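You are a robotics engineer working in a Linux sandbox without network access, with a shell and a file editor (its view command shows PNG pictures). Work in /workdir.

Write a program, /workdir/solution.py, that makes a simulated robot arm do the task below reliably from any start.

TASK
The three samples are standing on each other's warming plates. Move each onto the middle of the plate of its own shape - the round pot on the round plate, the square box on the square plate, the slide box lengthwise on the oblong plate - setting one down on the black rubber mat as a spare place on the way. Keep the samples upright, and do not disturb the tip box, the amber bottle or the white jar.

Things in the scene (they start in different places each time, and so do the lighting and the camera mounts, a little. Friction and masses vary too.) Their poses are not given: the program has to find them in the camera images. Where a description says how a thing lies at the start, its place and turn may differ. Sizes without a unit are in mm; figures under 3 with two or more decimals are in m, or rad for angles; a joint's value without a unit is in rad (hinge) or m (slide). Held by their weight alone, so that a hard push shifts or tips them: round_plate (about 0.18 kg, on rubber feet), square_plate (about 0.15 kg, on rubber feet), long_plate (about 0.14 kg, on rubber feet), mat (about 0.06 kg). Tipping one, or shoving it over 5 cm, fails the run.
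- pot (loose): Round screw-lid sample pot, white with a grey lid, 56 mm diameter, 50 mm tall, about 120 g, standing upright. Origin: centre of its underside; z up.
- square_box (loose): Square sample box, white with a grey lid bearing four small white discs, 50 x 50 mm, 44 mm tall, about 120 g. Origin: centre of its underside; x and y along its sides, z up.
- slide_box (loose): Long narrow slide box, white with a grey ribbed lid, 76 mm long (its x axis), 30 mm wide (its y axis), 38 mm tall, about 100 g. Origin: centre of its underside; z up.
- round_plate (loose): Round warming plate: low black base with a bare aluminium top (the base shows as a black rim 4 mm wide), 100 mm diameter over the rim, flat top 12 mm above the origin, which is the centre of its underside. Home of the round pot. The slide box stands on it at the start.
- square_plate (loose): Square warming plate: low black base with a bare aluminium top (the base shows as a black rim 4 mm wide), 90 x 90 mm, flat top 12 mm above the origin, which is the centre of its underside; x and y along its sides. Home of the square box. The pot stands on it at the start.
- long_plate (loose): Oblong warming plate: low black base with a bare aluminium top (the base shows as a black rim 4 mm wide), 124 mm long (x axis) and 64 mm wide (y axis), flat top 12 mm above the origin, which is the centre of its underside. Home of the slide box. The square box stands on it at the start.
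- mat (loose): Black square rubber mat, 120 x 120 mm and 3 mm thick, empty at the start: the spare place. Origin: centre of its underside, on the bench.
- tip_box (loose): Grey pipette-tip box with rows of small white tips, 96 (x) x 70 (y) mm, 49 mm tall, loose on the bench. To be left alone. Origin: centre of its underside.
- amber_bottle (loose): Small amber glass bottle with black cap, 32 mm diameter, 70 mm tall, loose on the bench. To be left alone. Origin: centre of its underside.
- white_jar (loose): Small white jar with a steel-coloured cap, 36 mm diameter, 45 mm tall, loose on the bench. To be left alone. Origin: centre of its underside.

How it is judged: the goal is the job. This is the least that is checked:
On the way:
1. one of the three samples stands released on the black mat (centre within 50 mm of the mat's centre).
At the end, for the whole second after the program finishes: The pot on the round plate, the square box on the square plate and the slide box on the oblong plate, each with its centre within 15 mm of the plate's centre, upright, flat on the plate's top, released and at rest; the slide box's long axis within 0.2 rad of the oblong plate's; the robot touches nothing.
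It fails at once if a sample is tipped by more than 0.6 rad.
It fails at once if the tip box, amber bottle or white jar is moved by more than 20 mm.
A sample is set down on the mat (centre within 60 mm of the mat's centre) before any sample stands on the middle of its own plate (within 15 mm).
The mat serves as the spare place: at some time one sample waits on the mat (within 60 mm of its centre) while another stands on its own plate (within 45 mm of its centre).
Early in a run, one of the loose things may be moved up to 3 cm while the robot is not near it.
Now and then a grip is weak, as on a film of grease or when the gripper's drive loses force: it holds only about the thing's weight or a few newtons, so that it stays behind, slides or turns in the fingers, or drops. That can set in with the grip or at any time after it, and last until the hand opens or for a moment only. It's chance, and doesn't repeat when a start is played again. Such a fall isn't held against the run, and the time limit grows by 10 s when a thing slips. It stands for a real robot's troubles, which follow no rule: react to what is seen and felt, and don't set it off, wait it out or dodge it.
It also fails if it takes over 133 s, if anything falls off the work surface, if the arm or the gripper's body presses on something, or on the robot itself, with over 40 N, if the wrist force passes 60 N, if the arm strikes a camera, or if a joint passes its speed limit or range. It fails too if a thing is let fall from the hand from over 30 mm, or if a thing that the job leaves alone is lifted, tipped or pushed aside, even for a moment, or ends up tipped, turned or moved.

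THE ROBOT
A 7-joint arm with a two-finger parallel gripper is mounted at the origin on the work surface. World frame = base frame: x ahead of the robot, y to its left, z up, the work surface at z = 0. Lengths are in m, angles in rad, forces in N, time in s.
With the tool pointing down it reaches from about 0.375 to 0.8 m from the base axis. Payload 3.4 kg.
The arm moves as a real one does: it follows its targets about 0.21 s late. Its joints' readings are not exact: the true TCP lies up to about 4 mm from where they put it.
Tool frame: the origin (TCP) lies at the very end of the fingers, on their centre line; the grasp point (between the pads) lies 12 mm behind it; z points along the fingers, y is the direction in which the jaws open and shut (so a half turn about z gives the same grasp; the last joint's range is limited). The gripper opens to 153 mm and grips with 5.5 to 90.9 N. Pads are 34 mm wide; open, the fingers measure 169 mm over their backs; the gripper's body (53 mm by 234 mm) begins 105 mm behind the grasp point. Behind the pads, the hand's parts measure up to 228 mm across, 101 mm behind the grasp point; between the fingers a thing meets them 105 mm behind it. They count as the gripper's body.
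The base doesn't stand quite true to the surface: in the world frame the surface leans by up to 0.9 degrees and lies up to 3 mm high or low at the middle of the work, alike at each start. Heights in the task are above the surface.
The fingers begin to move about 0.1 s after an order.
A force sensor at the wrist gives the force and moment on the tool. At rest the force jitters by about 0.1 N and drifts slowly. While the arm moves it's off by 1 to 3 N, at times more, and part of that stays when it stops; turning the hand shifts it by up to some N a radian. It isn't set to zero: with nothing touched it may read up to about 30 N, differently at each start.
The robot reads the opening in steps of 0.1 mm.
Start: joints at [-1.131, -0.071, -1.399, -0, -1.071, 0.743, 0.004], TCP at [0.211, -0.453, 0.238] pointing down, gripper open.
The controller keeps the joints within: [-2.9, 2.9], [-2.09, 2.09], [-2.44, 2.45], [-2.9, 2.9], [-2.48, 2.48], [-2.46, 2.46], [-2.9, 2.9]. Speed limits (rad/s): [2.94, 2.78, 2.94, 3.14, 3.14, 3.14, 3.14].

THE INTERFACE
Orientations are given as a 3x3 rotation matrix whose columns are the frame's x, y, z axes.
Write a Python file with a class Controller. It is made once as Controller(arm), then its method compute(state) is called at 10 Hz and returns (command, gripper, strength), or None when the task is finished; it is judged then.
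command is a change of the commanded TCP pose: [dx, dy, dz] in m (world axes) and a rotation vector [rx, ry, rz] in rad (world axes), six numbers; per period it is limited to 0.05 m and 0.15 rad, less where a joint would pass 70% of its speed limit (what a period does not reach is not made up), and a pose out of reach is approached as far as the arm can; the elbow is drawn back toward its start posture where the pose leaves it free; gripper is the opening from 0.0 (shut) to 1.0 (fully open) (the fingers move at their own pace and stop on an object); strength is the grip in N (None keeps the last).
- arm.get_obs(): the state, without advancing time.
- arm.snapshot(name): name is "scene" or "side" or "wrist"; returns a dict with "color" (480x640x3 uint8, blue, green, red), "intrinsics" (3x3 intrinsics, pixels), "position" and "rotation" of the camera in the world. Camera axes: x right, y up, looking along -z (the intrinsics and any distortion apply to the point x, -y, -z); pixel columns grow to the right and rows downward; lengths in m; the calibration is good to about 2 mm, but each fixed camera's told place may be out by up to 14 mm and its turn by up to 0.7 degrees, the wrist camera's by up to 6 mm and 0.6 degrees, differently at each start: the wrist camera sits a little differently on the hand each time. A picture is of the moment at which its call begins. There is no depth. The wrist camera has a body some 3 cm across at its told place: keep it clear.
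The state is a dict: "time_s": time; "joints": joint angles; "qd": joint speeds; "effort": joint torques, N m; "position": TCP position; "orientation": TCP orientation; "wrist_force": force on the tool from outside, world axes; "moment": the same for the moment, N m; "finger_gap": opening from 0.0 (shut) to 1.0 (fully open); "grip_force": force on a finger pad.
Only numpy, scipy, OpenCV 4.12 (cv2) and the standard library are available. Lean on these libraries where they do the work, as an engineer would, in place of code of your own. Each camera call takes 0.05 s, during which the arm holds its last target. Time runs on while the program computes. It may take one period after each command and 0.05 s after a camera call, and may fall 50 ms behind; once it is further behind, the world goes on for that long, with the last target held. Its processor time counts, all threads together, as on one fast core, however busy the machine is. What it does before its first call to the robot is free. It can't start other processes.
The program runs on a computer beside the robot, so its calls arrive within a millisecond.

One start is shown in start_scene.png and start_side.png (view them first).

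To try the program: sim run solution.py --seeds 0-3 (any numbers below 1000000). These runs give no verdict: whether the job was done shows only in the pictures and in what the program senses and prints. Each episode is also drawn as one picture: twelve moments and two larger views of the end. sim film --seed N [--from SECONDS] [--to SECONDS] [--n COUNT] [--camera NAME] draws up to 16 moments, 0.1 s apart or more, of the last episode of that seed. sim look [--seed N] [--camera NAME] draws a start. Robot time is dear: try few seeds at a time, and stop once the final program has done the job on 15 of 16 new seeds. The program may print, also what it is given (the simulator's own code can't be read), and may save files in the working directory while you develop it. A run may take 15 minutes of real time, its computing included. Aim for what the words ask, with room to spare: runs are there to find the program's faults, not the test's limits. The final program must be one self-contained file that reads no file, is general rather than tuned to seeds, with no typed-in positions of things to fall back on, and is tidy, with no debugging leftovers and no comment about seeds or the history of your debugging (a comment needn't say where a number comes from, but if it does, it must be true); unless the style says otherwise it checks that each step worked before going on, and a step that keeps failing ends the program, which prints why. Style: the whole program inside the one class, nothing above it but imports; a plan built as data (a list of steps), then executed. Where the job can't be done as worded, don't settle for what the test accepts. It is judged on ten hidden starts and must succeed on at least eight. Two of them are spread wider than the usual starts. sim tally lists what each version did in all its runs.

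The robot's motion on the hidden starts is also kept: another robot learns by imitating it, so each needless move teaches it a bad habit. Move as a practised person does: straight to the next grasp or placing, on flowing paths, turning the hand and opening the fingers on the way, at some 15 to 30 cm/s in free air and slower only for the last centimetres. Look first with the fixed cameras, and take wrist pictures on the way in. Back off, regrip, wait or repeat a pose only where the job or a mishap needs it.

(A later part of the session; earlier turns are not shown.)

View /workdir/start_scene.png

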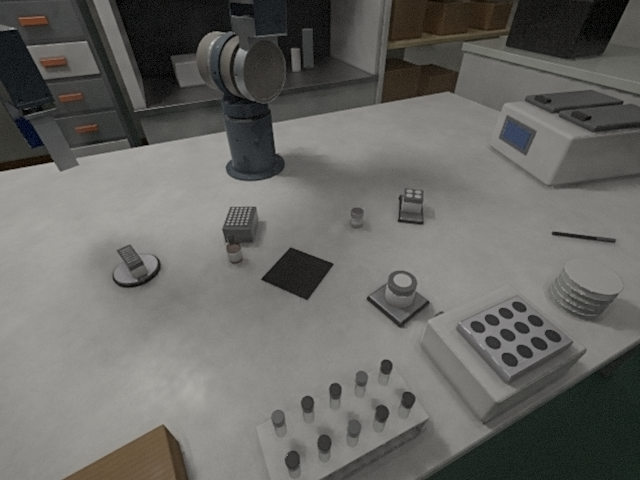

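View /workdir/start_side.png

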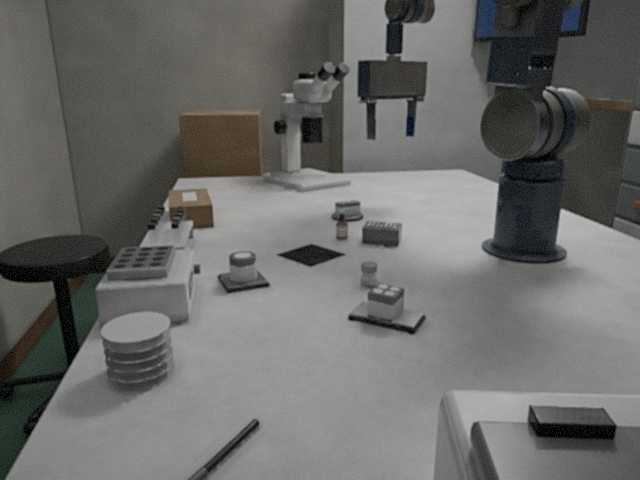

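```bash
cd /workdir; cat > solution.py <<'E'
import cv2
import numpy as np
from scipy.optimize import least_squares
from scipy.spatial.transform import Rotation


class Controller:
    """Moves three samples onto their own warming plates, by way of the mat.

    The scene camera finds the things and the plan, a list of picks and placings, is built from
    that. On the way in to each of them the wrist camera measures the target again. Motion is a
    sum of overlapping smooth strokes, so that rising, crossing, correcting and sinking flow
    together. The steps are generators, which yield once for each control period.

    A pose is (x, y, z, yaw): of a thing's underside, or of the TCP with the tool pointing down.
    """

    HOME = {"pot": "round_plate", "square_box": "square_plate", "slide_box": "long_plate"}
    START = {"pot": "square_plate", "square_box": "long_plate", "slide_box": "round_plate"}
    BYSTANDERS = ("tip_box", "amber_bottle", "white_jar")
    # Footprint (a diameter, or length and width) and height.
    SHAPES = {
        "pot": ((0.056,), 0.050),
        "square_box": ((0.050, 0.050), 0.044),
        "slide_box": ((0.076, 0.030), 0.038),
        "round_plate": ((0.100,), 0.012),
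        "square_plate": ((0.090, 0.090), 0.012),
        "long_plate": ((0.124, 0.064), 0.012),
        "mat": ((0.120, 0.120), 0.003),
        "tip_box": ((0.096, 0.070), 0.049),
        "amber_bottle": ((0.032,), 0.070),
        "white_jar": ((0.036,), 0.045),
    }

    PERIOD = 0.1
    SPEED = 0.27            # m/s, crossing
    TURN_SPEED = 0.95       # rad/s
    RAMP = 0.5              # s, from rest to full speed
    TOUCH_SPEED = 0.015     # m/s, feeling for a surface
    CRUISE = 0.112          # TCP height at which a held sample clears the tallest thing
    INNER_RADIUS = 0.40     # paths keep this far from the base axis
    WRIST_RANGE = 2.5       # of the last joint, either way

    FULL_GAP = 0.153
    JAW_PLAY = 0.024        # opening beyond a sample's width
    GRASP_HEIGHT = 0.012    # finger tips above a sample's underside
    GRIP = 30.0
    TOUCH_FORCE = 3.0
    BUMP_FORCE = 12.0

    TOLERANCE = 0.008       # a sample further than this from its plate's middle is placed again
    YAW_TOLERANCE = 0.1
    TRIES = 4

    def __init__(self, arm):
        cv2.setNumThreads(1)
        self.arm = arm
        self.marks, self.rims = self.build_models()
        self.pose = {}              # latest pose of each thing
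        self.sighted = {}           # the same, as first seen by the scene camera
        self.measured = set()       # things that the wrist camera has measured
        self.support = dict(self.START)
        self.held = None            # the sample in the hand
        self.hold = None            # its pose relative to the hand
        self.mount = None           # wrist camera (position, rotation) in the tool frame
        self.state = None
        self.clock = 0.0
        self.last_time = None
        self.sent = None            # pose last commanded
        self.origin = None          # pose to which the strokes are added
        self.strokes = []
        self.gap = self.FULL_GAP
        self.last_picture = -1.0
        self.program = self.run()

    def compute(self, state):
        self.state = state
        if self.sent is None:
            self.sent = self.hand()
            self.halt()
        try:
            next(self.program)
        except StopIteration:
            print("Done: each sample stands on its own plate.")
            return None
        except RuntimeError as reason:
            print(f"Stopped: {reason}.")
            return None
        return self.command(), self.gap / self.FULL_GAP, self.GRIP

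    # ------------------------------------------------------------------ plan

    def run(self):
        self.calibrate_wrist_camera()
        self.survey()
        plan = self.build_plan()
        print("Plan:", "; ".join(f"{sample} to {target}" for sample, target in plan))
        for sample, target in plan:
            yield from self.transfer(sample, target)
        yield from self.finish_strokes()

    def build_plan(self):
        """The list of (sample, target) steps with the shortest way for the hand."""
        owner = {plate: sample for sample, plate in self.HOME.items()}
        plans = []
        for first in self.HOME:
            second = owner[self.START[first]]
            third = owner[self.START[second]]
            plans.append([(first, "mat")] + [(s, self.HOME[s]) for s in (second, third, first)])

        def length(plan):
            where, stops = dict(self.START), [self.sent[:2]]
            for sample, target in plan:
                stops += [self.pose[where[sample]][:2], self.pose[target][:2]]
                where[sample] = target
            return np.linalg.norm(np.diff(stops, axis=0), axis=1).sum()

        return min(plans, key=length)

    def transfer(self, sample, target):
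        """One step of the plan, begun anew from wherever the sample is if a part of it fails."""
        for _ in range(self.TRIES):
            trouble = yield from self.pick(sample, target)
            if not trouble:
                trouble = yield from self.place(sample, target)
            if not trouble:
                trouble = yield from self.check_placing(sample, target)
            if not trouble:
                return
            print(f"{self.state['time_s']:.1f} s: {sample} {trouble}")
            yield from self.recover(sample)
        raise RuntimeError(f"{sample} did not get to {target} in {self.TRIES} tries")

    # ------------------------------------------------------------------ steps
    # Each returns None if it worked, else what went wrong.

    def pick(self, sample, target):
        width = self.SHAPES[sample][0][-1]
        yaw = self.choose_grasp(sample, target)

        def goal():
            pose = self.pose[sample]
            return np.r_[pose[:2], pose[2] + self.GRASP_HEIGHT, self.align(sample, pose[3], yaw)]

        def look():
            view = self.wrist_view()
            if self.support[sample]:
                self.measure(view, self.support[sample])
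            return self.measure(view, sample)

        trouble = yield from self.approach(goal, look, width + self.JAW_PLAY)
        if trouble:
            return trouble
        deadline = self.clock + 2.0
        while np.linalg.norm((self.hand() - goal())[:3]) > 0.004:
            if self.clock > deadline or self.force_rise() > self.BUMP_FORCE:
                return "could not be reached"
            yield

        self.gap = 0.0
        deadline = self.clock + 0.8
        while self.clock < deadline and self.state["grip_force"] < 0.6 * self.GRIP:
            yield
        if abs(self.opening() - width) > 0.006:
            return "is not between the fingers"
        if self.support[sample]:
            support = self.support[sample]
            self.pose[support][2] = self.pose[sample][2] - self.SHAPES[support][1]
        self.held = sample
        self.hold = self.relative(self.hand(), self.pose[sample])
        self.hold[1] = 0.0
        return None

    def place(self, sample, target):
        yaw = self.choose_placing(sample, target, self.sent[3], self.hold[3])
        feel_from = 0.004

        def goal():
            pose = self.pose[target]
            hand = np.array([0.0, 0.0, 0.0, yaw])
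            if self.must_align(sample, target):
                hand[3] = self.align(target, pose[3] - self.hold[3], yaw)
            rest = pose[:3] + [0.0, 0.0, self.SHAPES[target][1] + feel_from]
            hand[:3] = rest - self.compose(hand, self.hold)[:3]
            return hand

        def look():
            view = self.wrist_view()
            self.measure_hold(view)
            return self.measure(view, target)

        trouble = yield from self.approach(goal, look, 0.0)
        if not trouble:
            trouble = yield from self.touch_down(feel_from + 0.012)
        if trouble:
            return trouble
        self.pose[sample] = self.compose(self.hand(), self.hold)
        self.support[sample] = target
        yield from self.release(sample)
        return None

    def touch_down(self, depth):
        """Sinks slowly until the surface takes the held sample's weight."""
        self.add_stroke([0, 0, -depth, 0], depth / self.TOUCH_SPEED, ramp=0.1,
                        delay=max(0.0, self.time_left() - 0.15))
        deadline = self.clock + self.time_left() + 0.4
        floor = self.destination()[2]
        forces = []
        while self.clock < deadline:
            if self.dropped():
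                return "slipped from the fingers"
            force = self.state["wrist_force"][2]
            near = self.hand()[2] < floor + depth + 0.004
            touched = near and len(forces) > 1 and force - np.median(forces[-4:]) > self.TOUCH_FORCE
            if touched or self.force_rise() > self.BUMP_FORCE:
                self.halt()
                self.origin[2] = self.hand()[2]
                return None
            forces.append(force)
            yield
        return "met no surface"

    def release(self, sample):
        self.held = None
        self.gap = max(self.SHAPES[sample][0][-1], self.opening()) + self.JAW_PLAY - 0.004
        deadline = self.clock + 1.0
        while self.opening() < self.gap - 0.012:
            if self.clock > deadline:
                raise RuntimeError("the fingers do not open")
            yield

    def check_placing(self, sample, target):
        """Looks at the sample as the hand begins to leave it."""
        self.rise()
        for _ in range(5):
            yield
            if self.measure(self.wrist_view(), sample):
                break
        else:
            return "is not seen where it was set down"
        error = self.relative(self.pose[target], self.pose[sample])
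        limit = 0.03 if target == "mat" else self.TOLERANCE
        if np.hypot(*error[:2]) > limit:
            return f"stands {1000 * np.hypot(*error[:2]):.0f} mm off the middle of {target}"
        if target == "long_plate" and abs(self.align(target, error[3], 0)) > self.YAW_TOLERANCE:
            return f"stands askew on {target}"
        return None

    def recover(self, sample):
        """Stops, lets go, and finds the sample again."""
        self.halt()
        if self.held:
            if not self.dropped():
                raise RuntimeError(f"{sample} cannot be set down safely")
            self.pose[sample][:2] = self.compose(self.hand(), self.hold)[:2]
            self.held = None
        self.gap = max(self.SHAPES[sample][0]) + 2 * self.JAW_PLAY
        while self.opening() < self.gap - 0.012:
            yield
        for height in (self.CRUISE, 0.2):
            self.rise(height)
            for _ in range(10):
                yield
                if self.search(self.wrist_view(), sample):
                    return
        raise RuntimeError(f"{sample} is not to be seen standing upright")

    def approach(self, goal, look, gap):
        """Rises, crosses and sinks to goal() in one sweep, steering by the pictures of look().

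        The hand sinks only once look() has seen the target. Returns as the sinking ends.
        """
        self.rise()
        delay = self.time_to_rise(0.35)
        self.cross(np.r_[goal()[:2], self.CRUISE, goal()[3]], delay)
        arrival = self.clock + self.time_left()
        seen = sinking = lifted = False
        while not sinking or self.time_left() > 0.25:
            if self.dropped():
                return "slipped from the fingers"
            hand = self.hand()
            if sinking and self.force_rise() > self.BUMP_FORCE:
                return None if self.held else "was bumped by the fingers"
            if hand[2] > 0.085:
                self.gap = gap
            near = np.linalg.norm((hand - goal())[:2]) < 0.17
            steerable = hand[2] > goal()[2] + 0.05
            if near and steerable and self.clock > self.last_picture + 0.2 and look():
                seen = True
            error = goal() - self.destination()
            if not sinking:
                error[2] = 0.0
            size = max(np.linalg.norm(error[:3]), 0.1 * abs(error[3]))
            if size > 0.0005:
                duration = max(0.3 + size / 0.15, min(arrival - self.clock, 0.8))
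                self.add_stroke(error, duration)
                if size > 0.005:
                    arrival = max(arrival, self.clock + duration)
            if not sinking and seen and self.clock > arrival - 0.4:
                sinking = True
                drop = goal()[2] - self.destination()[2]
                self.add_stroke([0, 0, drop, 0], 0.4 + abs(drop) / 0.2)
                self.rest_force = self.state["wrist_force"][2]
            if not seen and self.clock > arrival + 0.6:
                if lifted:
                    return "or its target is not seen from above"
                lifted = True
                self.rise(0.2)
                arrival = self.clock + self.time_left()
            yield
        return None

    def dropped(self):
        return bool(self.held) and self.opening() < self.SHAPES[self.held][0][-1] - 0.008

    def force_rise(self):
        return self.state["wrist_force"][2] - self.rest_force

    # ------------------------------------------------------------------ choice of the hand's turn

    def choose_grasp(self, sample, target):
        """The grasp yaw with room for the fingers and the least turning, the placing included."""
        here, there = self.pose[sample], self.pose[target]
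        step = self.symmetry(sample) or np.pi / 12
        first = here[3] if self.symmetry(sample) else self.destination()[3]

        def cost(yaw):
            onward = self.choose_placing(sample, target, yaw, here[3] - yaw)
            crowding = max(0.0, 0.025 - self.finger_room(sample, yaw))
            return (self.turn_cost(self.destination()[3], yaw, here)
                    + self.turn_cost(yaw, onward, there) + 400 * crowding)

        return min(self.turns_in_range(first, step, here), key=cost)

    def choose_placing(self, sample, target, yaw, twist):
        """The hand's yaw at the target, for a sample turned by twist in a hand now at yaw."""
        there = self.pose[target]
        if self.must_align(sample, target):
            options = self.turns_in_range(there[3] - twist, self.symmetry(target), there)
        else:
            options = self.turns_in_range(yaw, np.pi / 12, there)
        return min(options, key=lambda option: self.turn_cost(yaw, option, there))

    def must_align(self, sample, target):
        return target == self.HOME[sample] and self.symmetry(target) > 0

    def turns_in_range(self, yaw, step, pose):
        options = yaw + step * np.arange(-24, 25)
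        return options[np.abs(self.wrist_angle(options, pose)) < self.WRIST_RANGE]

    def turn_cost(self, old, new, pose):
        return abs(new - old) + 0.25 * self.wrist_angle(new, pose) ** 2

    @staticmethod
    def wrist_angle(yaw, pose):
        """The last joint's turn, up to its sign, for the hand at this yaw over this place."""
        return yaw - np.pi - np.arctan2(pose[1], pose[0])

    def finger_room(self, sample, yaw):
        """Distance from the open fingers to the nearest thing that stands as high as their tips."""
        reach = (self.SHAPES[sample][0][-1] + self.JAW_PLAY) / 2 + 0.008
        hand = np.r_[self.pose[sample][:3], yaw]
        corners = [self.compose(hand, [x, y, 0, 0])
                   for x in (-0.017, 0, 0.017) for y in (-reach, reach)]
        return min(self.distance(name, corner) for corner in corners for name in self.pose
                   if name != sample and self.SHAPES[name][1] > 0.02)

    def distance(self, name, point):
        """From a point to a thing's footprint; negative inside it."""
        half = np.array(self.SHAPES[name][0]) / 2
        local = self.relative(self.pose[name], point)[:2]
        return np.hypot(*local) - half[0] if len(half) == 1 else (np.abs(local) - half).max()

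    def symmetry(self, name):
        """The turn after which a thing looks the same; 0 for a round one."""
        size = self.SHAPES[name][0]
        return 0.0 if len(size) == 1 else np.pi / 2 if size[0] == size[1] else np.pi

    def align(self, name, yaw, near):
        """Of the yaws that are the same as yaw for this thing, the one closest to near."""
        step = self.symmetry(name)
        return yaw + step * np.round((near - yaw) / step) if step else near

    # ------------------------------------------------------------------ motion

    def hand(self):
        """The hand's pose as read. Its yaw lies within half a turn of the last joint's middle."""
        position, axes = self.state["position"], self.state["orientation"]
        turn = self.wrist_angle(np.arctan2(axes[1, 0], axes[0, 0]), position)
        turn = (turn + np.pi) % (2 * np.pi) - np.pi
        return np.r_[position, turn - self.wrist_angle(0.0, position)]

    def opening(self):
        return self.state["finger_gap"] * self.FULL_GAP

    @staticmethod
    def compose(frame, local):
        c, s = np.cos(frame[3]), np.sin(frame[3])
        return frame + np.r_[c * local[0] - s * local[1], s * local[0] + c * local[1], local[2:]]

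    @staticmethod
    def relative(frame, pose):
        c, s, d = np.cos(frame[3]), np.sin(frame[3]), pose - frame
        return np.r_[c * d[0] + s * d[1], c * d[1] - s * d[0], d[2:]]

    def add_stroke(self, change, duration, ramp=np.inf, delay=0.0):
        self.strokes.append((np.array(change, float), self.clock + delay, duration,
                             min(ramp, duration / 2)))

    def halt(self):
        self.origin, self.strokes = self.sent.copy(), []

    def destination(self):
        return self.origin + sum(stroke[0] for stroke in self.strokes)

    def time_left(self):
        return max([start + span - self.clock for _, start, span, _ in self.strokes] + [0.0])

    def finish_strokes(self):
        while self.time_left() > 0:
            yield

    def path(self, time):
        """The pose at a time. Each stroke's speed is level between two half-cosine ramps."""
        pose = self.origin.copy()
        for change, start, span, ramp in self.strokes:
            t = np.clip(time - start, 0.0, span)
            up, down = min(t, ramp), max(t - span + ramp, 0.0)
            lost = (up + down) / 2 + ramp / (2 * np.pi) * (np.sin(np.pi * up / ramp)
                                                          - np.sin(np.pi * down / ramp))
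            pose += change * (t - lost) / (span - ramp)
        return pose

    def rise(self, height=CRUISE):
        climb = height - self.destination()[2]
        if climb > 0.001:
            self.add_stroke([0, 0, climb, 0], 0.3 + climb / 0.22)

    def time_to_rise(self, share):
        """Time until the latest upward stroke has run for this share of its time."""
        return max([start + share * span - self.clock
                    for change, start, span, _ in self.strokes if change[2] > 0.02] + [0.0])

    def cross(self, pose, delay):
        """A straight stroke to pose, bowed outward if it would pass too near the base."""
        start = self.destination()
        change = pose - start
        duration = max(np.linalg.norm(change[:3]) / self.SPEED, abs(change[3]) / self.TURN_SPEED)
        duration += self.RAMP
        self.add_stroke(change, duration, self.RAMP, delay)
        middle = (start + change / 2)[:2]
        line = start[:2] + np.linspace(0.2, 0.8, 7)[:, None] * change[:2]
        ends = min(np.hypot(*start[:2]), np.hypot(*pose[:2]), self.INNER_RADIUS)
        bow = ends - np.linalg.norm(line, axis=1).min()
        if bow > 0:
            outward = np.r_[1.3 * bow * middle / np.linalg.norm(middle), 0, 0]
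            self.add_stroke(outward, duration / 2, delay=delay)
            self.add_stroke(-outward, duration / 2, delay=delay + duration / 2)

    def command(self):
        """The next piece of the path. The time spent on a picture is made up, no more."""
        now = self.arm.get_obs()["time_s"]
        late = 0.0 if self.last_time is None else now - self.last_time - self.PERIOD
        self.last_time = now
        self.clock += self.PERIOD + np.clip(late, 0.0, 0.05)
        step = self.path(self.clock) - self.sent
        step /= max(1.0, np.linalg.norm(step[:3]) / 0.049, abs(step[3]) / 0.148)
        self.sent = self.sent + step
        return np.r_[step[:3], 0.0, 0.0, step[3]]

    # ------------------------------------------------------------------ finding things

    def survey(self):
        """Finds all things in the scene camera's picture, a plate together with its sample."""
        shots = [self.arm.snapshot("scene") for _ in range(2)]
        view = self.make_view(np.mean([shot["color"] for shot in shots], axis=0),
                              shots[0]["intrinsics"], shots[0]["position"], shots[0]["rotation"])
        standing = {plate: sample for sample, plate in self.START.items()}
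        for name in ("mat", "square_plate", "long_plate", "round_plate") + self.BYSTANDERS:
            options = []
            for _, pose in self.match(view, self.silhouette(name), np.array([0.5, 0, 0]),
                                      (0.3, 0.62), self.all_yaws(name, 0.17), 0.003, count=8):
                if not 0.33 < np.hypot(*pose[:2]) < 0.82:
                    continue
                score, pose = self.match(view, self.silhouette(name), pose, 0.01,
                                         pose[3] + np.linspace(-0.1, 0.1, 5), 0.002)[0]
                poses = {name: pose}
                if name in standing:
                    sample = standing[name]
                    top = pose + [0, 0, self.SHAPES[name][1], 0]
                    extra, poses[sample] = self.match(view, self.silhouette(sample), top, 0.025,
                                                      self.all_yaws(sample, 0.13), 0.002)[0]
                    score = (score + extra) / 2
                options.append((score, poses))
            score, poses = max(options, key=lambda option: option[0], default=(0.0, {}))
            if score < 0.28:
                if name in self.BYSTANDERS:
                    continue
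                raise RuntimeError(f"the scene camera does not see {name}")
            for found, pose in poses.items():
                self.pose[found], self.sighted[found] = pose, pose.copy()
                self.hide(view, self.solid(found, pose))

    def measure(self, view, name):
        """Measures a thing near its last known pose in a wrist view; True if it was seen well."""
        known = self.pose[name]
        marks = self.marks[name]
        is_sample = name in self.HOME
        if not is_sample:
            view = dict(view, free=view["free"].copy())
            for sample in self.HOME:
                if sample == self.held:
                    self.hide(view, self.solid(sample, self.compose(self.hand(), self.hold)))
                elif self.support[sample] == name:
                    self.hide(view, self.solid(sample, self.pose[sample]))
        share = 0.75 if is_sample else 0.25
        if self.visible(view, self.place_edges(marks, known, view)[0]).mean() < 0.8 * share:
            return False
        if not self.symmetry(name):
            yaws = [known[3]]
        elif is_sample and name not in self.measured:
            yaws = self.all_yaws(name, 0.1)
        else:
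            yaws = known[3] + np.linspace(-0.3, 0.3, 9)
        _, pose = self.match(view, marks, known, 0.05, yaws, 0.0013 if is_sample else 0.002)[0]
        pose = self.fit(view, marks, pose, share, 0.01 if is_sample or name == "mat" else 0.0005)
        if pose is None:
            return False
        self.pose[name] = pose
        if name not in self.measured:
            self.measured.add(name)
            self.shift_unmeasured(name)
        return True

    def shift_unmeasured(self, name):
        """Takes the scene camera's error out of the poses that only it has given so far."""
        self.sighted[name] = self.pose[name] - self.sighted[name]
        error = np.median([self.sighted[other][:3] for other in self.measured], axis=0)
        for other in self.pose.keys() - self.measured:
            self.pose[other][:3] = self.sighted[other][:3] + error

    def measure_hold(self, view):
        """Updates where the held sample sits, for it may have slid or turned in the fingers."""
        hand = self.hand()
        pose = self.best_fit(view, self.held, self.compose(hand, self.hold), 0.012,
                             (0.0, -0.012, -0.024), turn=False)
        if pose is not None:
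            self.hold = self.relative(hand, pose)

    def search(self, view, sample):
        """Looks widely for a sample that has got away, and notes what it stands on."""
        guess = np.r_[self.pose[sample][:2], self.pose["mat"][2] + 0.007, 0.0]
        pose = self.best_fit(view, sample, guess, 0.13, (0.0,), turn=True)
        if pose is None:
            return False
        self.pose[sample] = pose
        under = [name for name in ("mat", *self.HOME.values()) if self.distance(name, pose) < -0.02]
        self.support[sample] = under[0] if under else None
        return True

    def best_fit(self, view, sample, guess, reach, heights, turn):
        yaws = self.all_yaws(sample, 0.12) if turn else [guess[3]]
        for height in heights:
            _, pose = self.match(view, self.marks[sample], guess + [0, 0, height, 0], reach, yaws,
                                 0.0013)[0]
            pose = self.fit(view, self.marks[sample], pose, 0.75, 0.02)
            if pose is not None:
                return pose
        return None

    def all_yaws(self, name, step):
        return np.arange(0.0, self.symmetry(name) or step, step)

    # ------------------------------------------------------------------ cameras

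    def calibrate_wrist_camera(self):
        """Corrects the camera's told mount by where it sees the tips of the open, blue pads."""
        shot = self.arm.snapshot("wrist")
        tool = self.state["orientation"]
        position = tool.T @ (shot["position"] - self.state["position"])
        rotation = tool.T @ shot["rotation"]
        corners = np.array([[x, side * self.opening() / 2, -0.004]
                            for side in (1, -1) for x in (-0.015, 0.015)])

        def mount(change):
            return position + change[:3], rotation @ Rotation.from_rotvec([0, 0, change[3]]).as_matrix()

        def pixels(change):
            return self.project(self.projection(shot["intrinsics"], *mount(change)), corners)

        colour = cv2.GaussianBlur(shot["color"].astype(np.float32), (0, 0), 0.8)
        colour /= np.median(colour[:240:4, ::4], axis=(0, 1))
        blue = colour[..., 0] - colour[..., 2]
        seen = []
        for (top, bottom), side in zip(pixels(np.zeros(4)).reshape(2, 2, 2).astype(int), (1, -1)):
            left, upper = top[0] - 35 - 5 * side, top[1] - 20
            patch = blue[upper:bottom[1] + 17, left:left + 70]
            mask = (patch > 0.4 * np.percentile(patch, 85)).astype(np.uint8)
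            _, labels, stats, _ = cv2.connectedComponentsWithStats(mask)
            if len(stats) < 2:
                raise RuntimeError("the wrist camera does not see the finger pads")
            pad = np.argwhere(labels == 1 + np.argmax(stats[1:, cv2.CC_STAT_AREA]))[:, ::-1]
            for outward in ((0.7 * side, -1.0), (side, 0.4)):
                seen.append(pad[np.argsort(pad @ outward)[-5:]].mean(axis=0) + (left, upper))
        result = least_squares(lambda change: np.r_[(pixels(change) - seen).ravel(),
                                                    change / 0.005], np.zeros(4))
        self.mount = mount(result.x if np.abs(result.fun).max() < 4 else np.zeros(4))

    def wrist_view(self):
        """A wrist picture, with the gripper's body and fingers masked out."""
        self.state = self.arm.get_obs()
        shot = self.arm.snapshot("wrist")
        self.last_picture = self.clock
        tcp, tool = self.state["position"], self.state["orientation"]
        view = self.make_view(shot["color"], shot["intrinsics"], tcp + tool @ self.mount[0],
                              tool @ self.mount[1])
        half = self.opening() / 2
        boxes = [((-0.028, 0.1), (-0.117, 0.117), (-0.15, -0.122))]
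        boxes += [((-0.017, 0.017), (side * half, side * (half + 0.008)), (-0.12, 0.0))
                  for side in (1, -1)]
        for box in boxes:
            self.hide(view, tcp + np.array(np.meshgrid(*box)).reshape(3, -1).T @ tool.T)
        return view

    def make_view(self, colour, intrinsics, position, rotation):
        grey = cv2.cvtColor(colour.astype(np.float32), cv2.COLOR_BGR2GRAY)
        return {"log": np.log(grey + 10), "free": np.ones(grey.shape, np.uint8), "eye": position,
                "matrix": self.projection(intrinsics, position, rotation)}

    @staticmethod
    def projection(intrinsics, position, rotation):
        axes = (rotation * [1, -1, -1]).T
        return intrinsics @ np.c_[axes, -axes @ position]

    @staticmethod
    def project(matrix, points):
        image = points @ matrix[:, :3].T + matrix[:, 3]
        return image[:, :2] / image[:, 2:]

    def hide(self, view, points):
        hull = cv2.convexHull(np.round(self.project(view["matrix"], points)).astype(np.int32))
        cv2.fillConvexPoly(view["free"], hull, 0)
        cv2.polylines(view["free"], [hull], True, 0, 5)

    def visible(self, view, points):
        pixels = self.project(view["matrix"], points).astype(np.float32)[None]
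        return cv2.remap(view["free"], pixels, None, cv2.INTER_NEAREST)[0] > 0

    # ------------------------------------------------------------------ edge models and fitting

    def build_models(self):
        """Edges of each thing: the crisp, flat marks on its top, and the rim around them."""
        edges, shapes = self.outline, self.SHAPES
        marks = {
            "pot": edges((0.034,), 0.050),
            "square_box": np.vstack([edges((0.017,), 0.044, at=(x, y))
                                     for x in (-0.011, 0.011) for y in (-0.011, 0.011)]),
            "slide_box": np.vstack([edges((0.002, 0.022), 0.038, at=(0.008 * i, 0))
                                    for i in range(-3, 4)]),
            "mat": edges(*shapes["mat"], dark=True),
            "tip_box": np.vstack([edges((0.007,), 0.049, at=(0.011 * i, 0.011 * j))
                                  for i in range(-3, 4) for j in range(-2, 3)]),
            "amber_bottle": edges((0.015,), 0.070, dark=True, skirt=0.014),
            "white_jar": edges((0.034,), 0.045, dark=True, skirt=0.010),
        }
        rims = {"tip_box": edges(shapes["tip_box"][0], 0.045, dark=True, skirt=0.045)}
        for sample, plate in self.HOME.items():
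            size, height = shapes[plate]
            marks[plate] = edges(np.array(size) - 0.008, height)
            rims[plate] = edges(size, height - 0.003, dark=True, skirt=0.008)
            rims[sample] = edges(*shapes[sample], dark=True, skirt=0.010)
        return marks, rims

    @staticmethod
    def outline(size, height, at=(0.0, 0.0), dark=False, skirt=0.0):
        """Edge points of a level disc or rectangle that is brighter (or darker) than its surround.

        A row holds x, y, z, the direction (x, y) toward the bright side, and the skirt: how much
        lower the edge lies where a dark shape's wall faces the camera.
        """
        spacing = 0.002
        if len(size) == 1:
            angles = np.linspace(0, 2 * np.pi, int(np.pi * size[0] / spacing), endpoint=False)
            normals = np.c_[np.cos(angles), np.sin(angles)]
            points = normals * size[0] / 2
        else:
            points, normals = [], []
            for normal in np.array([[1, 0], [0, 1], [-1, 0], [0, -1]]):
                along = np.abs(normal[::-1]) * size
                count = max(1, int(along.max() / spacing))
                for share in (np.arange(count) + 0.5) / count - 0.5:
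                    points.append(normal * size / 2 + share * along)
                    normals.append(normal)
        ones = np.ones(len(points))
        return np.c_[np.add(points, at), height * ones,
                     np.multiply(normals, 1 if dark else -1), skirt * ones]

    def silhouette(self, name):
        return np.vstack([model[name] for model in (self.marks, self.rims) if name in model])

    def solid(self, name, pose):
        """Points whose hull is the thing."""
        size, height = self.SHAPES[name]
        c, s = np.cos(pose[3]), np.sin(pose[3])
        if len(size) == 1:
            angles = np.linspace(0, 2 * np.pi, 16)
            ring = np.c_[np.cos(angles), np.sin(angles)] * size[0] / 2
        else:
            ring = np.array([[1, 1], [1, -1], [-1, 1], [-1, -1]]) * size / 2 @ [[c, s], [-s, c]]
        return np.vstack([np.c_[ring, np.full(len(ring), z)] for z in (0, height)]) + pose[:3]

    @staticmethod
    def place_edges(edges, pose, view):
        """World points and level directions toward the bright side, for edges at a pose."""
        c, s = np.cos(pose[3]), np.sin(pose[3])
        turn = np.array([[c, s], [-s, c]])
        points, normals = edges[:, :2] @ turn + pose[:2], edges[:, 3:5] @ turn
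        facing = np.sum(normals * (view["eye"][:2] - points), axis=1) > 0
        return np.c_[points, pose[2] + edges[:, 2] - facing * edges[:, 5]], normals

    def match(self, view, edges, centre, reach, yaws, cell, count=1):
        """The best (score, pose) pairs within reach of centre, by agreement of edge directions.

        The picture is first laid flat on the level of the thing's top, in cells of the given size.
        """
        eye, level = view["eye"], centre[2] + edges[:, 2].max()
        margin = int((np.hypot(edges[:, 0], edges[:, 1]).max() + 0.01) / cell)
        half = (np.ones(2) * reach / cell).astype(int)
        corner = centre[:2] - (half + margin) * cell
        warp = view["matrix"] @ [[cell, 0, corner[0]], [0, cell, corner[1]], [0, 0, level], [0, 0, 1]]
        size = tuple(2 * (half + margin) + 1)
        flat = cv2.warpPerspective(view["log"], warp, size, borderMode=cv2.BORDER_REPLICATE,
                                   flags=cv2.INTER_LINEAR | cv2.WARP_INVERSE_MAP)
        free = cv2.warpPerspective(view["free"], warp, size,
                                   flags=cv2.INTER_NEAREST | cv2.WARP_INVERSE_MAP)
        flat = cv2.GaussianBlur(flat, (0, 0), 0.6)
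        slopes = [cv2.Sobel(flat, -1, *order, scale=1 / 8) for order in ((1, 0), (0, 1))]
        weight = free / np.sqrt(slopes[0] ** 2 + slopes[1] ** 2 + 0.06 ** 2)
        slopes = [slope * weight for slope in slopes]

        scores, side = [], 2 * margin + 1
        for yaw in yaws:
            points, normals = self.place_edges(edges, np.r_[centre[:3], yaw], view)
            cast = eye[:2] + (points[:, :2] - eye[:2]) * (level - eye[2]) / (points[:, 2:] - eye[2])
            spots = np.clip((cast - centre[:2]) / cell + margin, 0, side - 1.01)
            cells = spots.astype(int)[:, None] + [[0, 0], [0, 1], [1, 0], [1, 1]]
            shares = np.prod(1 - np.abs(cells - spots[:, None]), axis=2) / len(edges)
            index = (cells[..., 1] * side + cells[..., 0]).ravel()
            score = 0
            for slope, normal in zip(slopes, normals.T):
                template = np.bincount(index, (shares * normal[:, None]).ravel(), side * side)
                score = score + cv2.matchTemplate(
                    slope, template.reshape(side, side).astype(np.float32), cv2.TM_CCORR)
            scores.append(score)

        scores = np.array(scores)
        best, found = scores.max(axis=0), []
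        for _ in range(count):
            _, score, _, (i, j) = cv2.minMaxLoc(best)
            place = centre[:2] + cell * (np.array([i, j]) - half)
            found.append((score, np.r_[place, centre[2], yaws[np.argmax(scores[:, j, i])]]))
            cv2.circle(best, (i, j), int(0.04 / cell), -1.0, -1)
        return found

    def fit(self, view, edges, pose, share, height_doubt):
        """Pulls a pose onto the picture's edges; None unless the given share of them is found."""
        def pixels(at):
            return self.project(view["matrix"], self.place_edges(edges, at, view)[0])

        start = pose
        stiffness = 0.5 / np.array([0.05, 0.05, height_doubt, 1.0])
        if np.allclose(np.hypot(edges[:, 0], edges[:, 1]), np.hypot(*edges[0, :2])):
            stiffness[3] = 1e4
        for span in (4, 3, 2, 2):
            points, normals = self.place_edges(edges, pose, view)
            here = pixels(pose)
            tangents = np.c_[normals[:, 1], -normals[:, 0], np.zeros(len(points))]
            along = self.project(view["matrix"], points + 1e-4 * tangents) - here
            across = np.c_[along[:, 1], -along[:, 0]] / np.linalg.norm(along, axis=1)[:, None]

            offsets = np.arange(-span - 1, span + 1.1, 0.5)
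            probes = (here[:, None] + offsets[:, None] * across[:, None]).astype(np.float32)
            profile = cv2.remap(view["log"], probes, None, cv2.INTER_LINEAR)
            steps = profile[:, 2:] - profile[:, :-2]
            peak = 1 + np.argmax(steps[:, 1:-1], axis=1)
            before, top, after = (steps[np.arange(len(peak)), peak + k] for k in (-1, 0, 1))
            bend = np.minimum(before - 2 * top + after, -1e-6)
            miss = offsets[peak + 1] + np.clip(0.25 * (before - after) / bend, -0.5, 0.5)

            shown = self.visible(view, points)
            usable = shown & (top > 0.05)
            jacobian = np.stack([np.sum((pixels(pose + 1e-5 * axis) - here) * across, axis=1) / 1e-5
                                 for axis in np.eye(4)], axis=1)
            change = np.zeros(4)
            for scale in (span, span / 2, span / 4):
                weight = usable / (1 + ((miss - jacobian @ change) / scale) ** 2)
                normal = jacobian.T @ (weight[:, None] * jacobian) + np.diag(stiffness ** 2)
                change = np.linalg.solve(normal, jacobian.T @ (weight * miss)
                                         + stiffness ** 2 * (start - pose))
            pose = pose + change

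        found = np.sum(usable & (np.abs(miss - jacobian @ change) < 0.8))
        doubt = np.sqrt(np.diag(np.linalg.inv(normal)))
        good = found > share * len(edges) and found > 0.7 * shown.sum() and doubt[:2].max() < 0.0012
        return pose if good else None
E
cat > dbg.py <<'E'

import pickle, time
_Base = Controller
class Controller(_Base):
    def __init__(s, arm):
        s.log=[]; s.pics=[]; s.ev=[]
        o=s
        class A:
            def get_obs(a): return arm.get_obs()
            def snapshot(a,n):
                r=arm.snapshot(n); o.pics.append(dict(cam=n,shot=r,state=o.state,held=o.held,hold=None if o.hold is None else o.hold.copy(),pose={k:v.copy() for k,v in o.pose.items()},support=dict(o.support),fits=[])); return r
        super().__init__(A())
    def E(s,*a): s.ev.append('%.2f '%s.state['time_s']+' '.join(str(np.round(x*[1000,1000,1000,1],2).tolist()) if isinstance(x,np.ndarray) else str(x) for x in a))
    def measure(s,v,n):
        r=super().measure(v,n); s.E('meas',n,r,s.pose[n],'hand',s.hand())
        if r: s.pics[-1]['fits'].append((n,s.pose[n].copy()))
        return r
    def measure_hold(s,v):
        h=s.hold; r=super().measure_hold(v); s.E('hold',s.hold is not h,s.hold); return r
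    def search(s,v,n):
        r=super().search(v,n); s.E('search',n,r,s.pose[n]); return r
    def survey(s):
        super().survey()
        for k,p in s.pose.items(): s.E('survey',k,p)
    def release(s,n):
        s.E('release',n,s.pose[n],'on',s.pose[s.support[n]] if s.support[n] else None); s.rel=s.pose[n].copy(); return super().release(n)
    def check_placing(s,n,t):
        r=yield from super().check_placing(n,t)
        e=s.relative(s.pose[t],s.pose[n]); e[3]=s.align(t,e[3],0); e[2]-=s.SHAPES[t][1]
        print('  %.1f placed %s on %s err %s touch dz %.1f'%(s.state['time_s'],n,t,np.round(e*[1000,1000,1000,1],2),1000*(s.rel[2]-s.pose[t][2]-s.SHAPES[t][1]))); return r
    def compute(s,st):
        t=time.process_time()
        try: r=super().compute(st)
        except Exception:
            import traceback; traceback.print_exc(); print(traceback.format_exc()); r=None
        s.log.append((st,s.sent.copy(),s.gap,time.process_time()-t,s.held))
        if r is None:
            s.arm.snapshot('scene'); s.arm.snapshot('side')
            nm='data/run_%d.pkl'%time.time_ns(); pickle.dump(dict(log=s.log,pics=s.pics,ev=s.ev,mount=s.mount),open(nm,'wb')); print(nm)
        return r
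E
cat > go.sh <<'E'
cat solution.py dbg.py > dev.py; sim run dev.py --seeds $1 > run.log; cat run.log | grep -v 'data/run_'
python3 - <<'P'
import re,os
for b in re.split(r'(?m)^(?=seed \d+:)',open('run.log').read()):
    m=re.match(r'seed (\d+):.*?(data/run_\d+.pkl)',b,re.S)
    if m: os.rename(m[2],'data/r%d.pkl'%int(m[1]))
P
E
cat > t3.py <<'E'
from util import *; from solution import Controller; import time,sys
ims=[]
class Arm:
    def __init__(s,d): s.d=d; s.k=0
    def snapshot(s,n): s.k+=1; return s.d[n+('2' if s.k%2==0 else '')]
    def get_obs(s): return s.d['state']
for i in range(24):
    d=L('s%02d'%i); c=Controller(Arm(d)); c.state=d['state']; t=time.time(); c.calibrate_wrist_camera(); c.survey(); t=time.time()-t
    print(i,'%.2f'%t,(c.mount[0]-[-.0656,-.0193,-.2058])*1000,len(c.pose))
    s=d['scene']; v=c.make_view(s['color'],s['intrinsics'],s['position'],s['rotation']); im=cv2.resize(s['color'],None,fx=1.5,fy=1.5)
    for n,q in c.pose.items():
        for u in c.project(v['matrix'],c.place_edges(c.silhouette(n),q,v)[0])[::1 if n in c.BYSTANDERS else 2]: im[int(np.clip(u[1]*1.5+.75,0,719)),int(np.clip(u[0]*1.5+.75,0,959))]=(0,255,255) if n in c.BYSTANDERS else (0,0,255) if n not in c.HOME else (0,255,0)
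    ims.append(im[200:570,110:750])
for k in range(2): cv2.imwrite('m%d.png'%k,np.vstack([np.hstack(ims[k*12+i*3:k*12+i*3+3]) for i in range(4)]))
E
python3 t3.py
cat > t4.py <<'E'
from util import *; from solution import Controller; import time,sys
class Arm:
    def snapshot(s,n): return s.cur[n]
    def get_obs(s): return s.cur['state']
for i in (1,2,3):
    d=L('s%02d'%i); a=Arm(); a.cur=d; c=Controller(a); c.state=d['state']; c.calibrate_wrist_camera(); c.survey(); out=[]
    for n in c.pose: out.append((n,-1,c.pose[n].copy(),0))
    for k,(o,p) in enumerate(L('f%02d'%i)[1]):
        a.cur=dict(state=o,wrist=p); v=c.wrist_view()
        for n in list(c.HOME)+list(c.HOME.values())+['mat']:
            t=time.time()
            if c.measure(v,n): out.append((n,k,c.pose[n].copy(),time.time()-t))
    for n,k,p,t in sorted(out,key=lambda r:r[:2]):
        if n not in c.BYSTANDERS: print(i,n,k,(p*[1000,1000,1000,1]).round(2),'%.3f'%t)
E
python3 t4.py
```

View /workdir/m1.png

```text
0 0.92 [-3.0717  0.9673  0.3135] 10
1 0.97 [-2.0381 -4.1146 -0.1395] 10
2 1.00 [-4.0526  1.3456 -2.3588] 10
3 0.87 [ 0.351  -0.2626  1.4103] 10
4 0.84 [ 1.0721 -0.3211 -6.3633] 10
5 0.81 [ 4.6106  1.6698 -2.9123] 10
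6 0.85 [-0.4581  1.7797  3.3966] 10
7 1.05 [-0.35   -1.4803 -0.2959] 10
8 0.72 [-1.4646 -1.6496 -0.1116] 10
9 0.68 [1.2026 2.4211 0.9517] 10
10 0.73 [-3.1579 -3.6996 -3.1372] 10
11 0.72 [-4.5592  2.5279 -3.765 ] 10
12 0.80 [ 2.2685 -0.8571  2.5068] 10
13 0.92 [0.2624 3.4444 1.5496] 10
14 0.81 [-1.9622  1.009  -0.1495] 10
15 0.91 [ 0.7247 -5.7318  2.7739] 10
16 0.87 [-3.1705 -0.6685  1.8838] 10
17 0.80 [ 3.7486 -0.436   3.2156] 10
18 0.76 [-3.8468  0.7547  2.2955] 10
19 0.81 [-0.2412 -2.6486 -0.5159] 10
20 0.74 [-0.2826 -0.1462  0.5931] 10
21 0.85 [2.0772 0.5671 0.5149] 10
22 1.04 [-1.4507  0.9436 -3.2032] 10
23 0.91 [-1.3254  0.4984  2.9939] 10
1 long_plate -1 [643.   191.     0.     0.05] 0.000
1 long_plate 10 [633.82 194.35  -0.33   0.05] 0.022
1 long_plate 11 [632.87 193.97  -0.04   0.04] 0.022
1 long_plate 12 [632.48 193.83   0.23   0.04] 0.021
1 long_plate 13 [632.32 193.57   0.46   0.04] 0.021
1 long_plate 14 [632.22 193.14  -0.1    0.04] 0.021
1 long_plate 15 [632.33 192.76  -0.34   0.04] 0.021
1 long_plate 16 [632.34 192.57  -0.57   0.05] 0.021
1 mat -1 [ 537.   -366.      0.      1.19] 0.000
1 mat 0 [ 522.29 -365.81   -5.36    1.15] 0.032
1 mat 1 [ 522.13 -365.85   -5.35    1.15] 0.032
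1 mat 2 [ 521.74 -365.92   -5.42    1.15] 0.031
1 mat 3 [ 521.   -366.2    -5.13    1.15] 0.031
1 mat 4 [ 520.36 -366.47   -5.48    1.15] 0.039
1 mat 5 [ 519.71 -366.84   -5.78    1.15] 0.037
1 mat 6 [ 518.85 -367.52   -5.82    1.15] 0.034
1 mat 7 [ 540.81 -378.81   -6.46    1.15] 0.032
1 mat 8 [ 539.9  -379.39   -5.1     1.15] 0.026
1 mat 9 [ 539.2  -379.95   -4.51    1.15] 0.025
1 pot -1 [509.  41.  12.   0.] 0.000
1 pot 10 [493.16  46.56  12.73  -0.  ] 0.004
1 pot 11 [492.81  46.78  13.27  -0.  ] 0.003
1 round_plate -1 [554.  389.    0.    0.1] 0.000
1 round_plate 11 [544.55 394.7   -0.26   0.1 ] 0.006
1 round_plate 12 [544.12 394.93  -1.47   0.1 ] 0.005
1 round_plate 13 [543.78 394.64  -1.72   0.1 ] 0.005
1 round_plate 14 [543.5  394.19  -1.41   0.1 ] 0.005
1 round_plate 15 [543.27 393.92  -1.07   0.1 ] 0.005
1 round_plate 16 [543.15 393.73  -1.28   0.1 ] 0.005
1 round_plate 17 [543.17 393.59  -1.57   0.1 ] 0.005
1 round_plate 18 [543.22 393.43  -1.79   0.1 ] 0.006
1 round_plate 19 [543.28 393.44  -1.92   0.1 ] 0.005
1 slide_box -1 [558.   389.    12.     1.43] 0.000
1 slide_box 12 [545.41 394.91   9.95   1.44] 0.037
1 slide_box 13 [545.31 394.33   9.39   1.44] 0.013
1 slide_box 14 [544.08 385.4   10.03   1.44] 0.013
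1 slide_box 15 [545.06 392.81   9.96   1.44] 0.013
1 slide_box 16 [545.01 392.42  10.14   1.44] 0.013
1 slide_box 17 [544.85 392.2   10.63   1.44] 0.013
1 slide_box 18 [545.06 392.08  10.33   1.44] 0.013
1 slide_box 19 [545.07 392.09  10.17   1.44] 0.013
1 square_box -1 [645.   191.    12.     0.13] 0.000
1 square_box 10 [633.72 193.87  11.71   0.16] 0.021
1 square_box 11 [633.25 193.29  11.7    0.16] 0.012
1 square_box 12 [632.69 192.8   12.44   0.16] 0.013
1 square_box 13 [632.27 192.5   12.69   0.16] 0.012
1 square_box 14 [631.88 192.27  13.01   0.16] 0.012
1 square_plate -1 [507.    41.     0.     1.36] 0.000
1 square_plate 8 [493.85  47.05  -5.25   1.37] 0.020
1 square_plate 9 [492.94  45.05  -3.38   1.37] 0.020
1 square_plate 10 [492.36  44.1   -2.39   1.37] 0.021
1 square_plate 11 [491.93  43.32  -1.96   1.37] 0.020
1 square_plate 12 [491.61  42.59  -2.08   1.37] 0.019
1 square_plate 13 [491.5   41.61  -2.14   1.37] 0.019
1 square_plate 14 [491.6   40.89  -2.14   1.36] 0.019
1 square_plate 15 [491.57  40.2   -2.14   1.36] 0.019
2 long_plate -1 [470.    14.     0.     2.65] 0.000
2 long_plate 7 [465.73   7.9   -0.17   2.65] 0.023
2 long_plate 8 [465.07   6.89   0.43   2.65] 0.026
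2 long_plate 9 [465.     7.36   0.88   2.65] 0.026
2 long_plate 10 [465.11   8.36   0.18   2.64] 0.024
2 long_plate 11 [464.63   8.54   0.06   2.64] 0.026
2 long_plate 12 [464.33   8.24   0.86   2.64] 0.026
2 mat -1 [546.   152.     0.     0.12] 0.000
2 mat 9 [559.93 158.66  -7.13   0.11] 0.027
2 mat 10 [559.45 157.61  -7.79   0.11] 0.034
2 mat 11 [559.24 155.86  -7.67   0.11] 0.030
2 mat 12 [559.28 154.21  -7.01   0.11] 0.030
2 mat 13 [559.47 152.86  -5.74   0.11] 0.028
2 mat 14 [559.49 152.23  -4.02   0.11] 0.031
2 mat 15 [559.45 151.87  -2.8    0.11] 0.030
2 mat 16 [559.39 151.73  -2.09   0.11] 0.031
2 mat 17 [558.87 152.58  -0.17   0.11] 0.027
2 pot -1 [609. -39.  12.   0.] 0.000
2 pot 8 [603.84 -47.7   16.76  -0.  ] 0.004
2 pot 9 [603.5  -46.54  18.87  -0.  ] 0.004
2 pot 10 [603.1  -44.39  20.37  -0.  ] 0.004
2 pot 11 [602.48 -42.49  20.53  -0.  ] 0.005
2 round_plate -1 [ 443.  -159.     0.     0.1] 0.000
2 round_plate 5 [ 434.67 -165.42   -0.21    0.1 ] 0.007
2 round_plate 6 [ 434.67 -165.14   -0.75    0.1 ] 0.006
2 round_plate 7 [ 434.44 -164.99   -1.04    0.1 ] 0.007
2 round_plate 8 [ 434.28 -164.66   -0.54    0.1 ] 0.007
2 round_plate 9 [ 433.73 -164.2    -0.35    0.1 ] 0.005
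2 round_plate 10 [ 432.96 -165.07   -0.46    0.1 ] 0.006
2 slide_box -1 [ 441.   -157.     12.      0.65] 0.000
2 slide_box 7 [ 432.63 -161.39   11.31    0.68] 0.037
2 slide_box 8 [ 432.27 -161.53   12.16    0.67] 0.020
2 square_box -1 [470.    14.    12.     1.04] 0.000
2 square_box 9 [465.08   9.43  12.29   0.98] 0.021
2 square_box 10 [464.65   9.44  12.6    0.98] 0.014
2 square_box 11 [463.99   9.33  12.22   0.98] 0.016
2 square_plate -1 [605.   -41.     0.    -0.05] 0.000
2 square_plate 6 [603.64 -47.96  -0.21  -0.03] 0.022
2 square_plate 7 [603.48 -47.82  -0.53  -0.04] 0.024
2 square_plate 8 [603.02 -48.04  -0.31  -0.04] 0.023
2 square_plate 9 [602.46 -47.96   0.67  -0.04] 0.022
2 square_plate 10 [602.   -47.21   1.7   -0.03] 0.021
2 square_plate 11 [601.63 -46.48   2.04  -0.03] 0.025
2 square_plate 12 [601.25 -46.68   2.32  -0.04] 0.024
2 square_plate 13 [600.86 -47.31   2.32  -0.04] 0.020
3 long_plate -1 [628. 131.   0.   0.] 0.000
3 long_plate 9 [621.79 130.67   0.56   0.02] 0.028
3 long_plate 10 [620.84 130.03   0.92   0.02] 0.031
3 long_plate 11 [620.14 129.72   1.37   0.01] 0.031
3 long_plate 12 [619.42 129.87   1.22   0.01] 0.031
3 long_plate 13 [618.73 129.85   0.99   0.01] 0.032
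3 long_plate 14 [618.55 129.43   0.19   0.01] 0.030
3 long_plate 15 [618.36 129.59   0.46   0.02] 0.030
3 mat -1 [ 518.   -177.      0.      1.48] 0.000
3 mat 4 [ 507.43 -176.52   -1.2     1.49] 0.033
3 mat 5 [ 528.12 -184.6    -2.23    1.49] 0.039
3 mat 6 [ 527.77 -184.4    -3.72    1.49] 0.036
3 mat 7 [ 526.91 -184.62   -5.29    1.49] 0.035
3 mat 8 [ 525.77 -185.59   -6.14    1.49] 0.034
3 mat 9 [ 524.74 -187.     -6.48    1.49] 0.033
3 mat 10 [ 523.95 -188.18   -5.92    1.49] 0.036
3 mat 11 [ 523.37 -189.54   -6.37    1.49] 0.037
3 pot -1 [444. 183.  12.   0.] 0.000
3 pot 12 [430.47 189.36  12.57  -0.  ] 0.006
3 pot 13 [429.94 189.37  12.55  -0.  ] 0.005
3 round_plate -1 [529.   -5.    0.    0.1] 0.000
3 round_plate 7 [520.81  -2.92  -1.01   0.1 ] 0.007
3 round_plate 8 [519.63  -4.4    0.34   0.1 ] 0.008
3 round_plate 9 [519.02  -4.53   0.45   0.1 ] 0.008
3 round_plate 10 [518.31  -4.5    0.17   0.1 ] 0.008
3 round_plate 11 [517.73  -4.68   0.12   0.1 ] 0.008
3 round_plate 12 [517.06  -5.    -0.49   0.1 ] 0.008
3 round_plate 13 [516.58  -5.89  -1.08   0.1 ] 0.009
3 round_plate 14 [516.29  -6.52  -1.15   0.1 ] 0.008
3 slide_box -1 [529.    -7.    12.     1.43] 0.000
3 slide_box 8 [519.79  -6.62  13.04   1.48] 0.053
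3 slide_box 9 [519.07  -6.72  12.34   1.48] 0.020
3 slide_box 10 [518.22  -7.11  11.64   1.48] 0.022
3 slide_box 11 [517.7   -7.71  11.45   1.48] 0.023
3 slide_box 12 [517.19  -8.18  11.6    1.48] 0.022
3 square_box -1 [628.   133.    12.     0.13] 0.000
3 square_box 10 [620.93 132.98  10.79   0.06] 0.031
3 square_box 11 [620.19 131.87  11.46   0.06] 0.021
3 square_box 12 [619.56 131.33  11.86   0.06] 0.021
3 square_box 13 [619.13 130.86  11.92   0.06] 0.022
3 square_plate -1 [444.   185.     0.     1.24] 0.000
3 square_plate 10 [432.9  190.24  -0.49   1.24] 0.029
3 square_plate 11 [432.53 189.93   0.27   1.23] 0.028
3 square_plate 12 [431.8  189.96   0.28   1.23] 0.028
3 square_plate 13 [431.45 189.77   0.14   1.23] 0.029
3 square_plate 14 [431.08 189.79   0.12   1.23] 0.028
3 square_plate 15 [430.72 189.73   0.3    1.23] 0.027
3 square_plate 16 [430.37 189.77   0.3    1.23] 0.028
3 square_plate 17 [430.08 189.74   0.27   1.23] 0.027
3 square_plate 18 [430.   189.61   0.12   1.23] 0.027
3 square_plate 19 [429.97 189.61   0.08   1.23] 0.029
```

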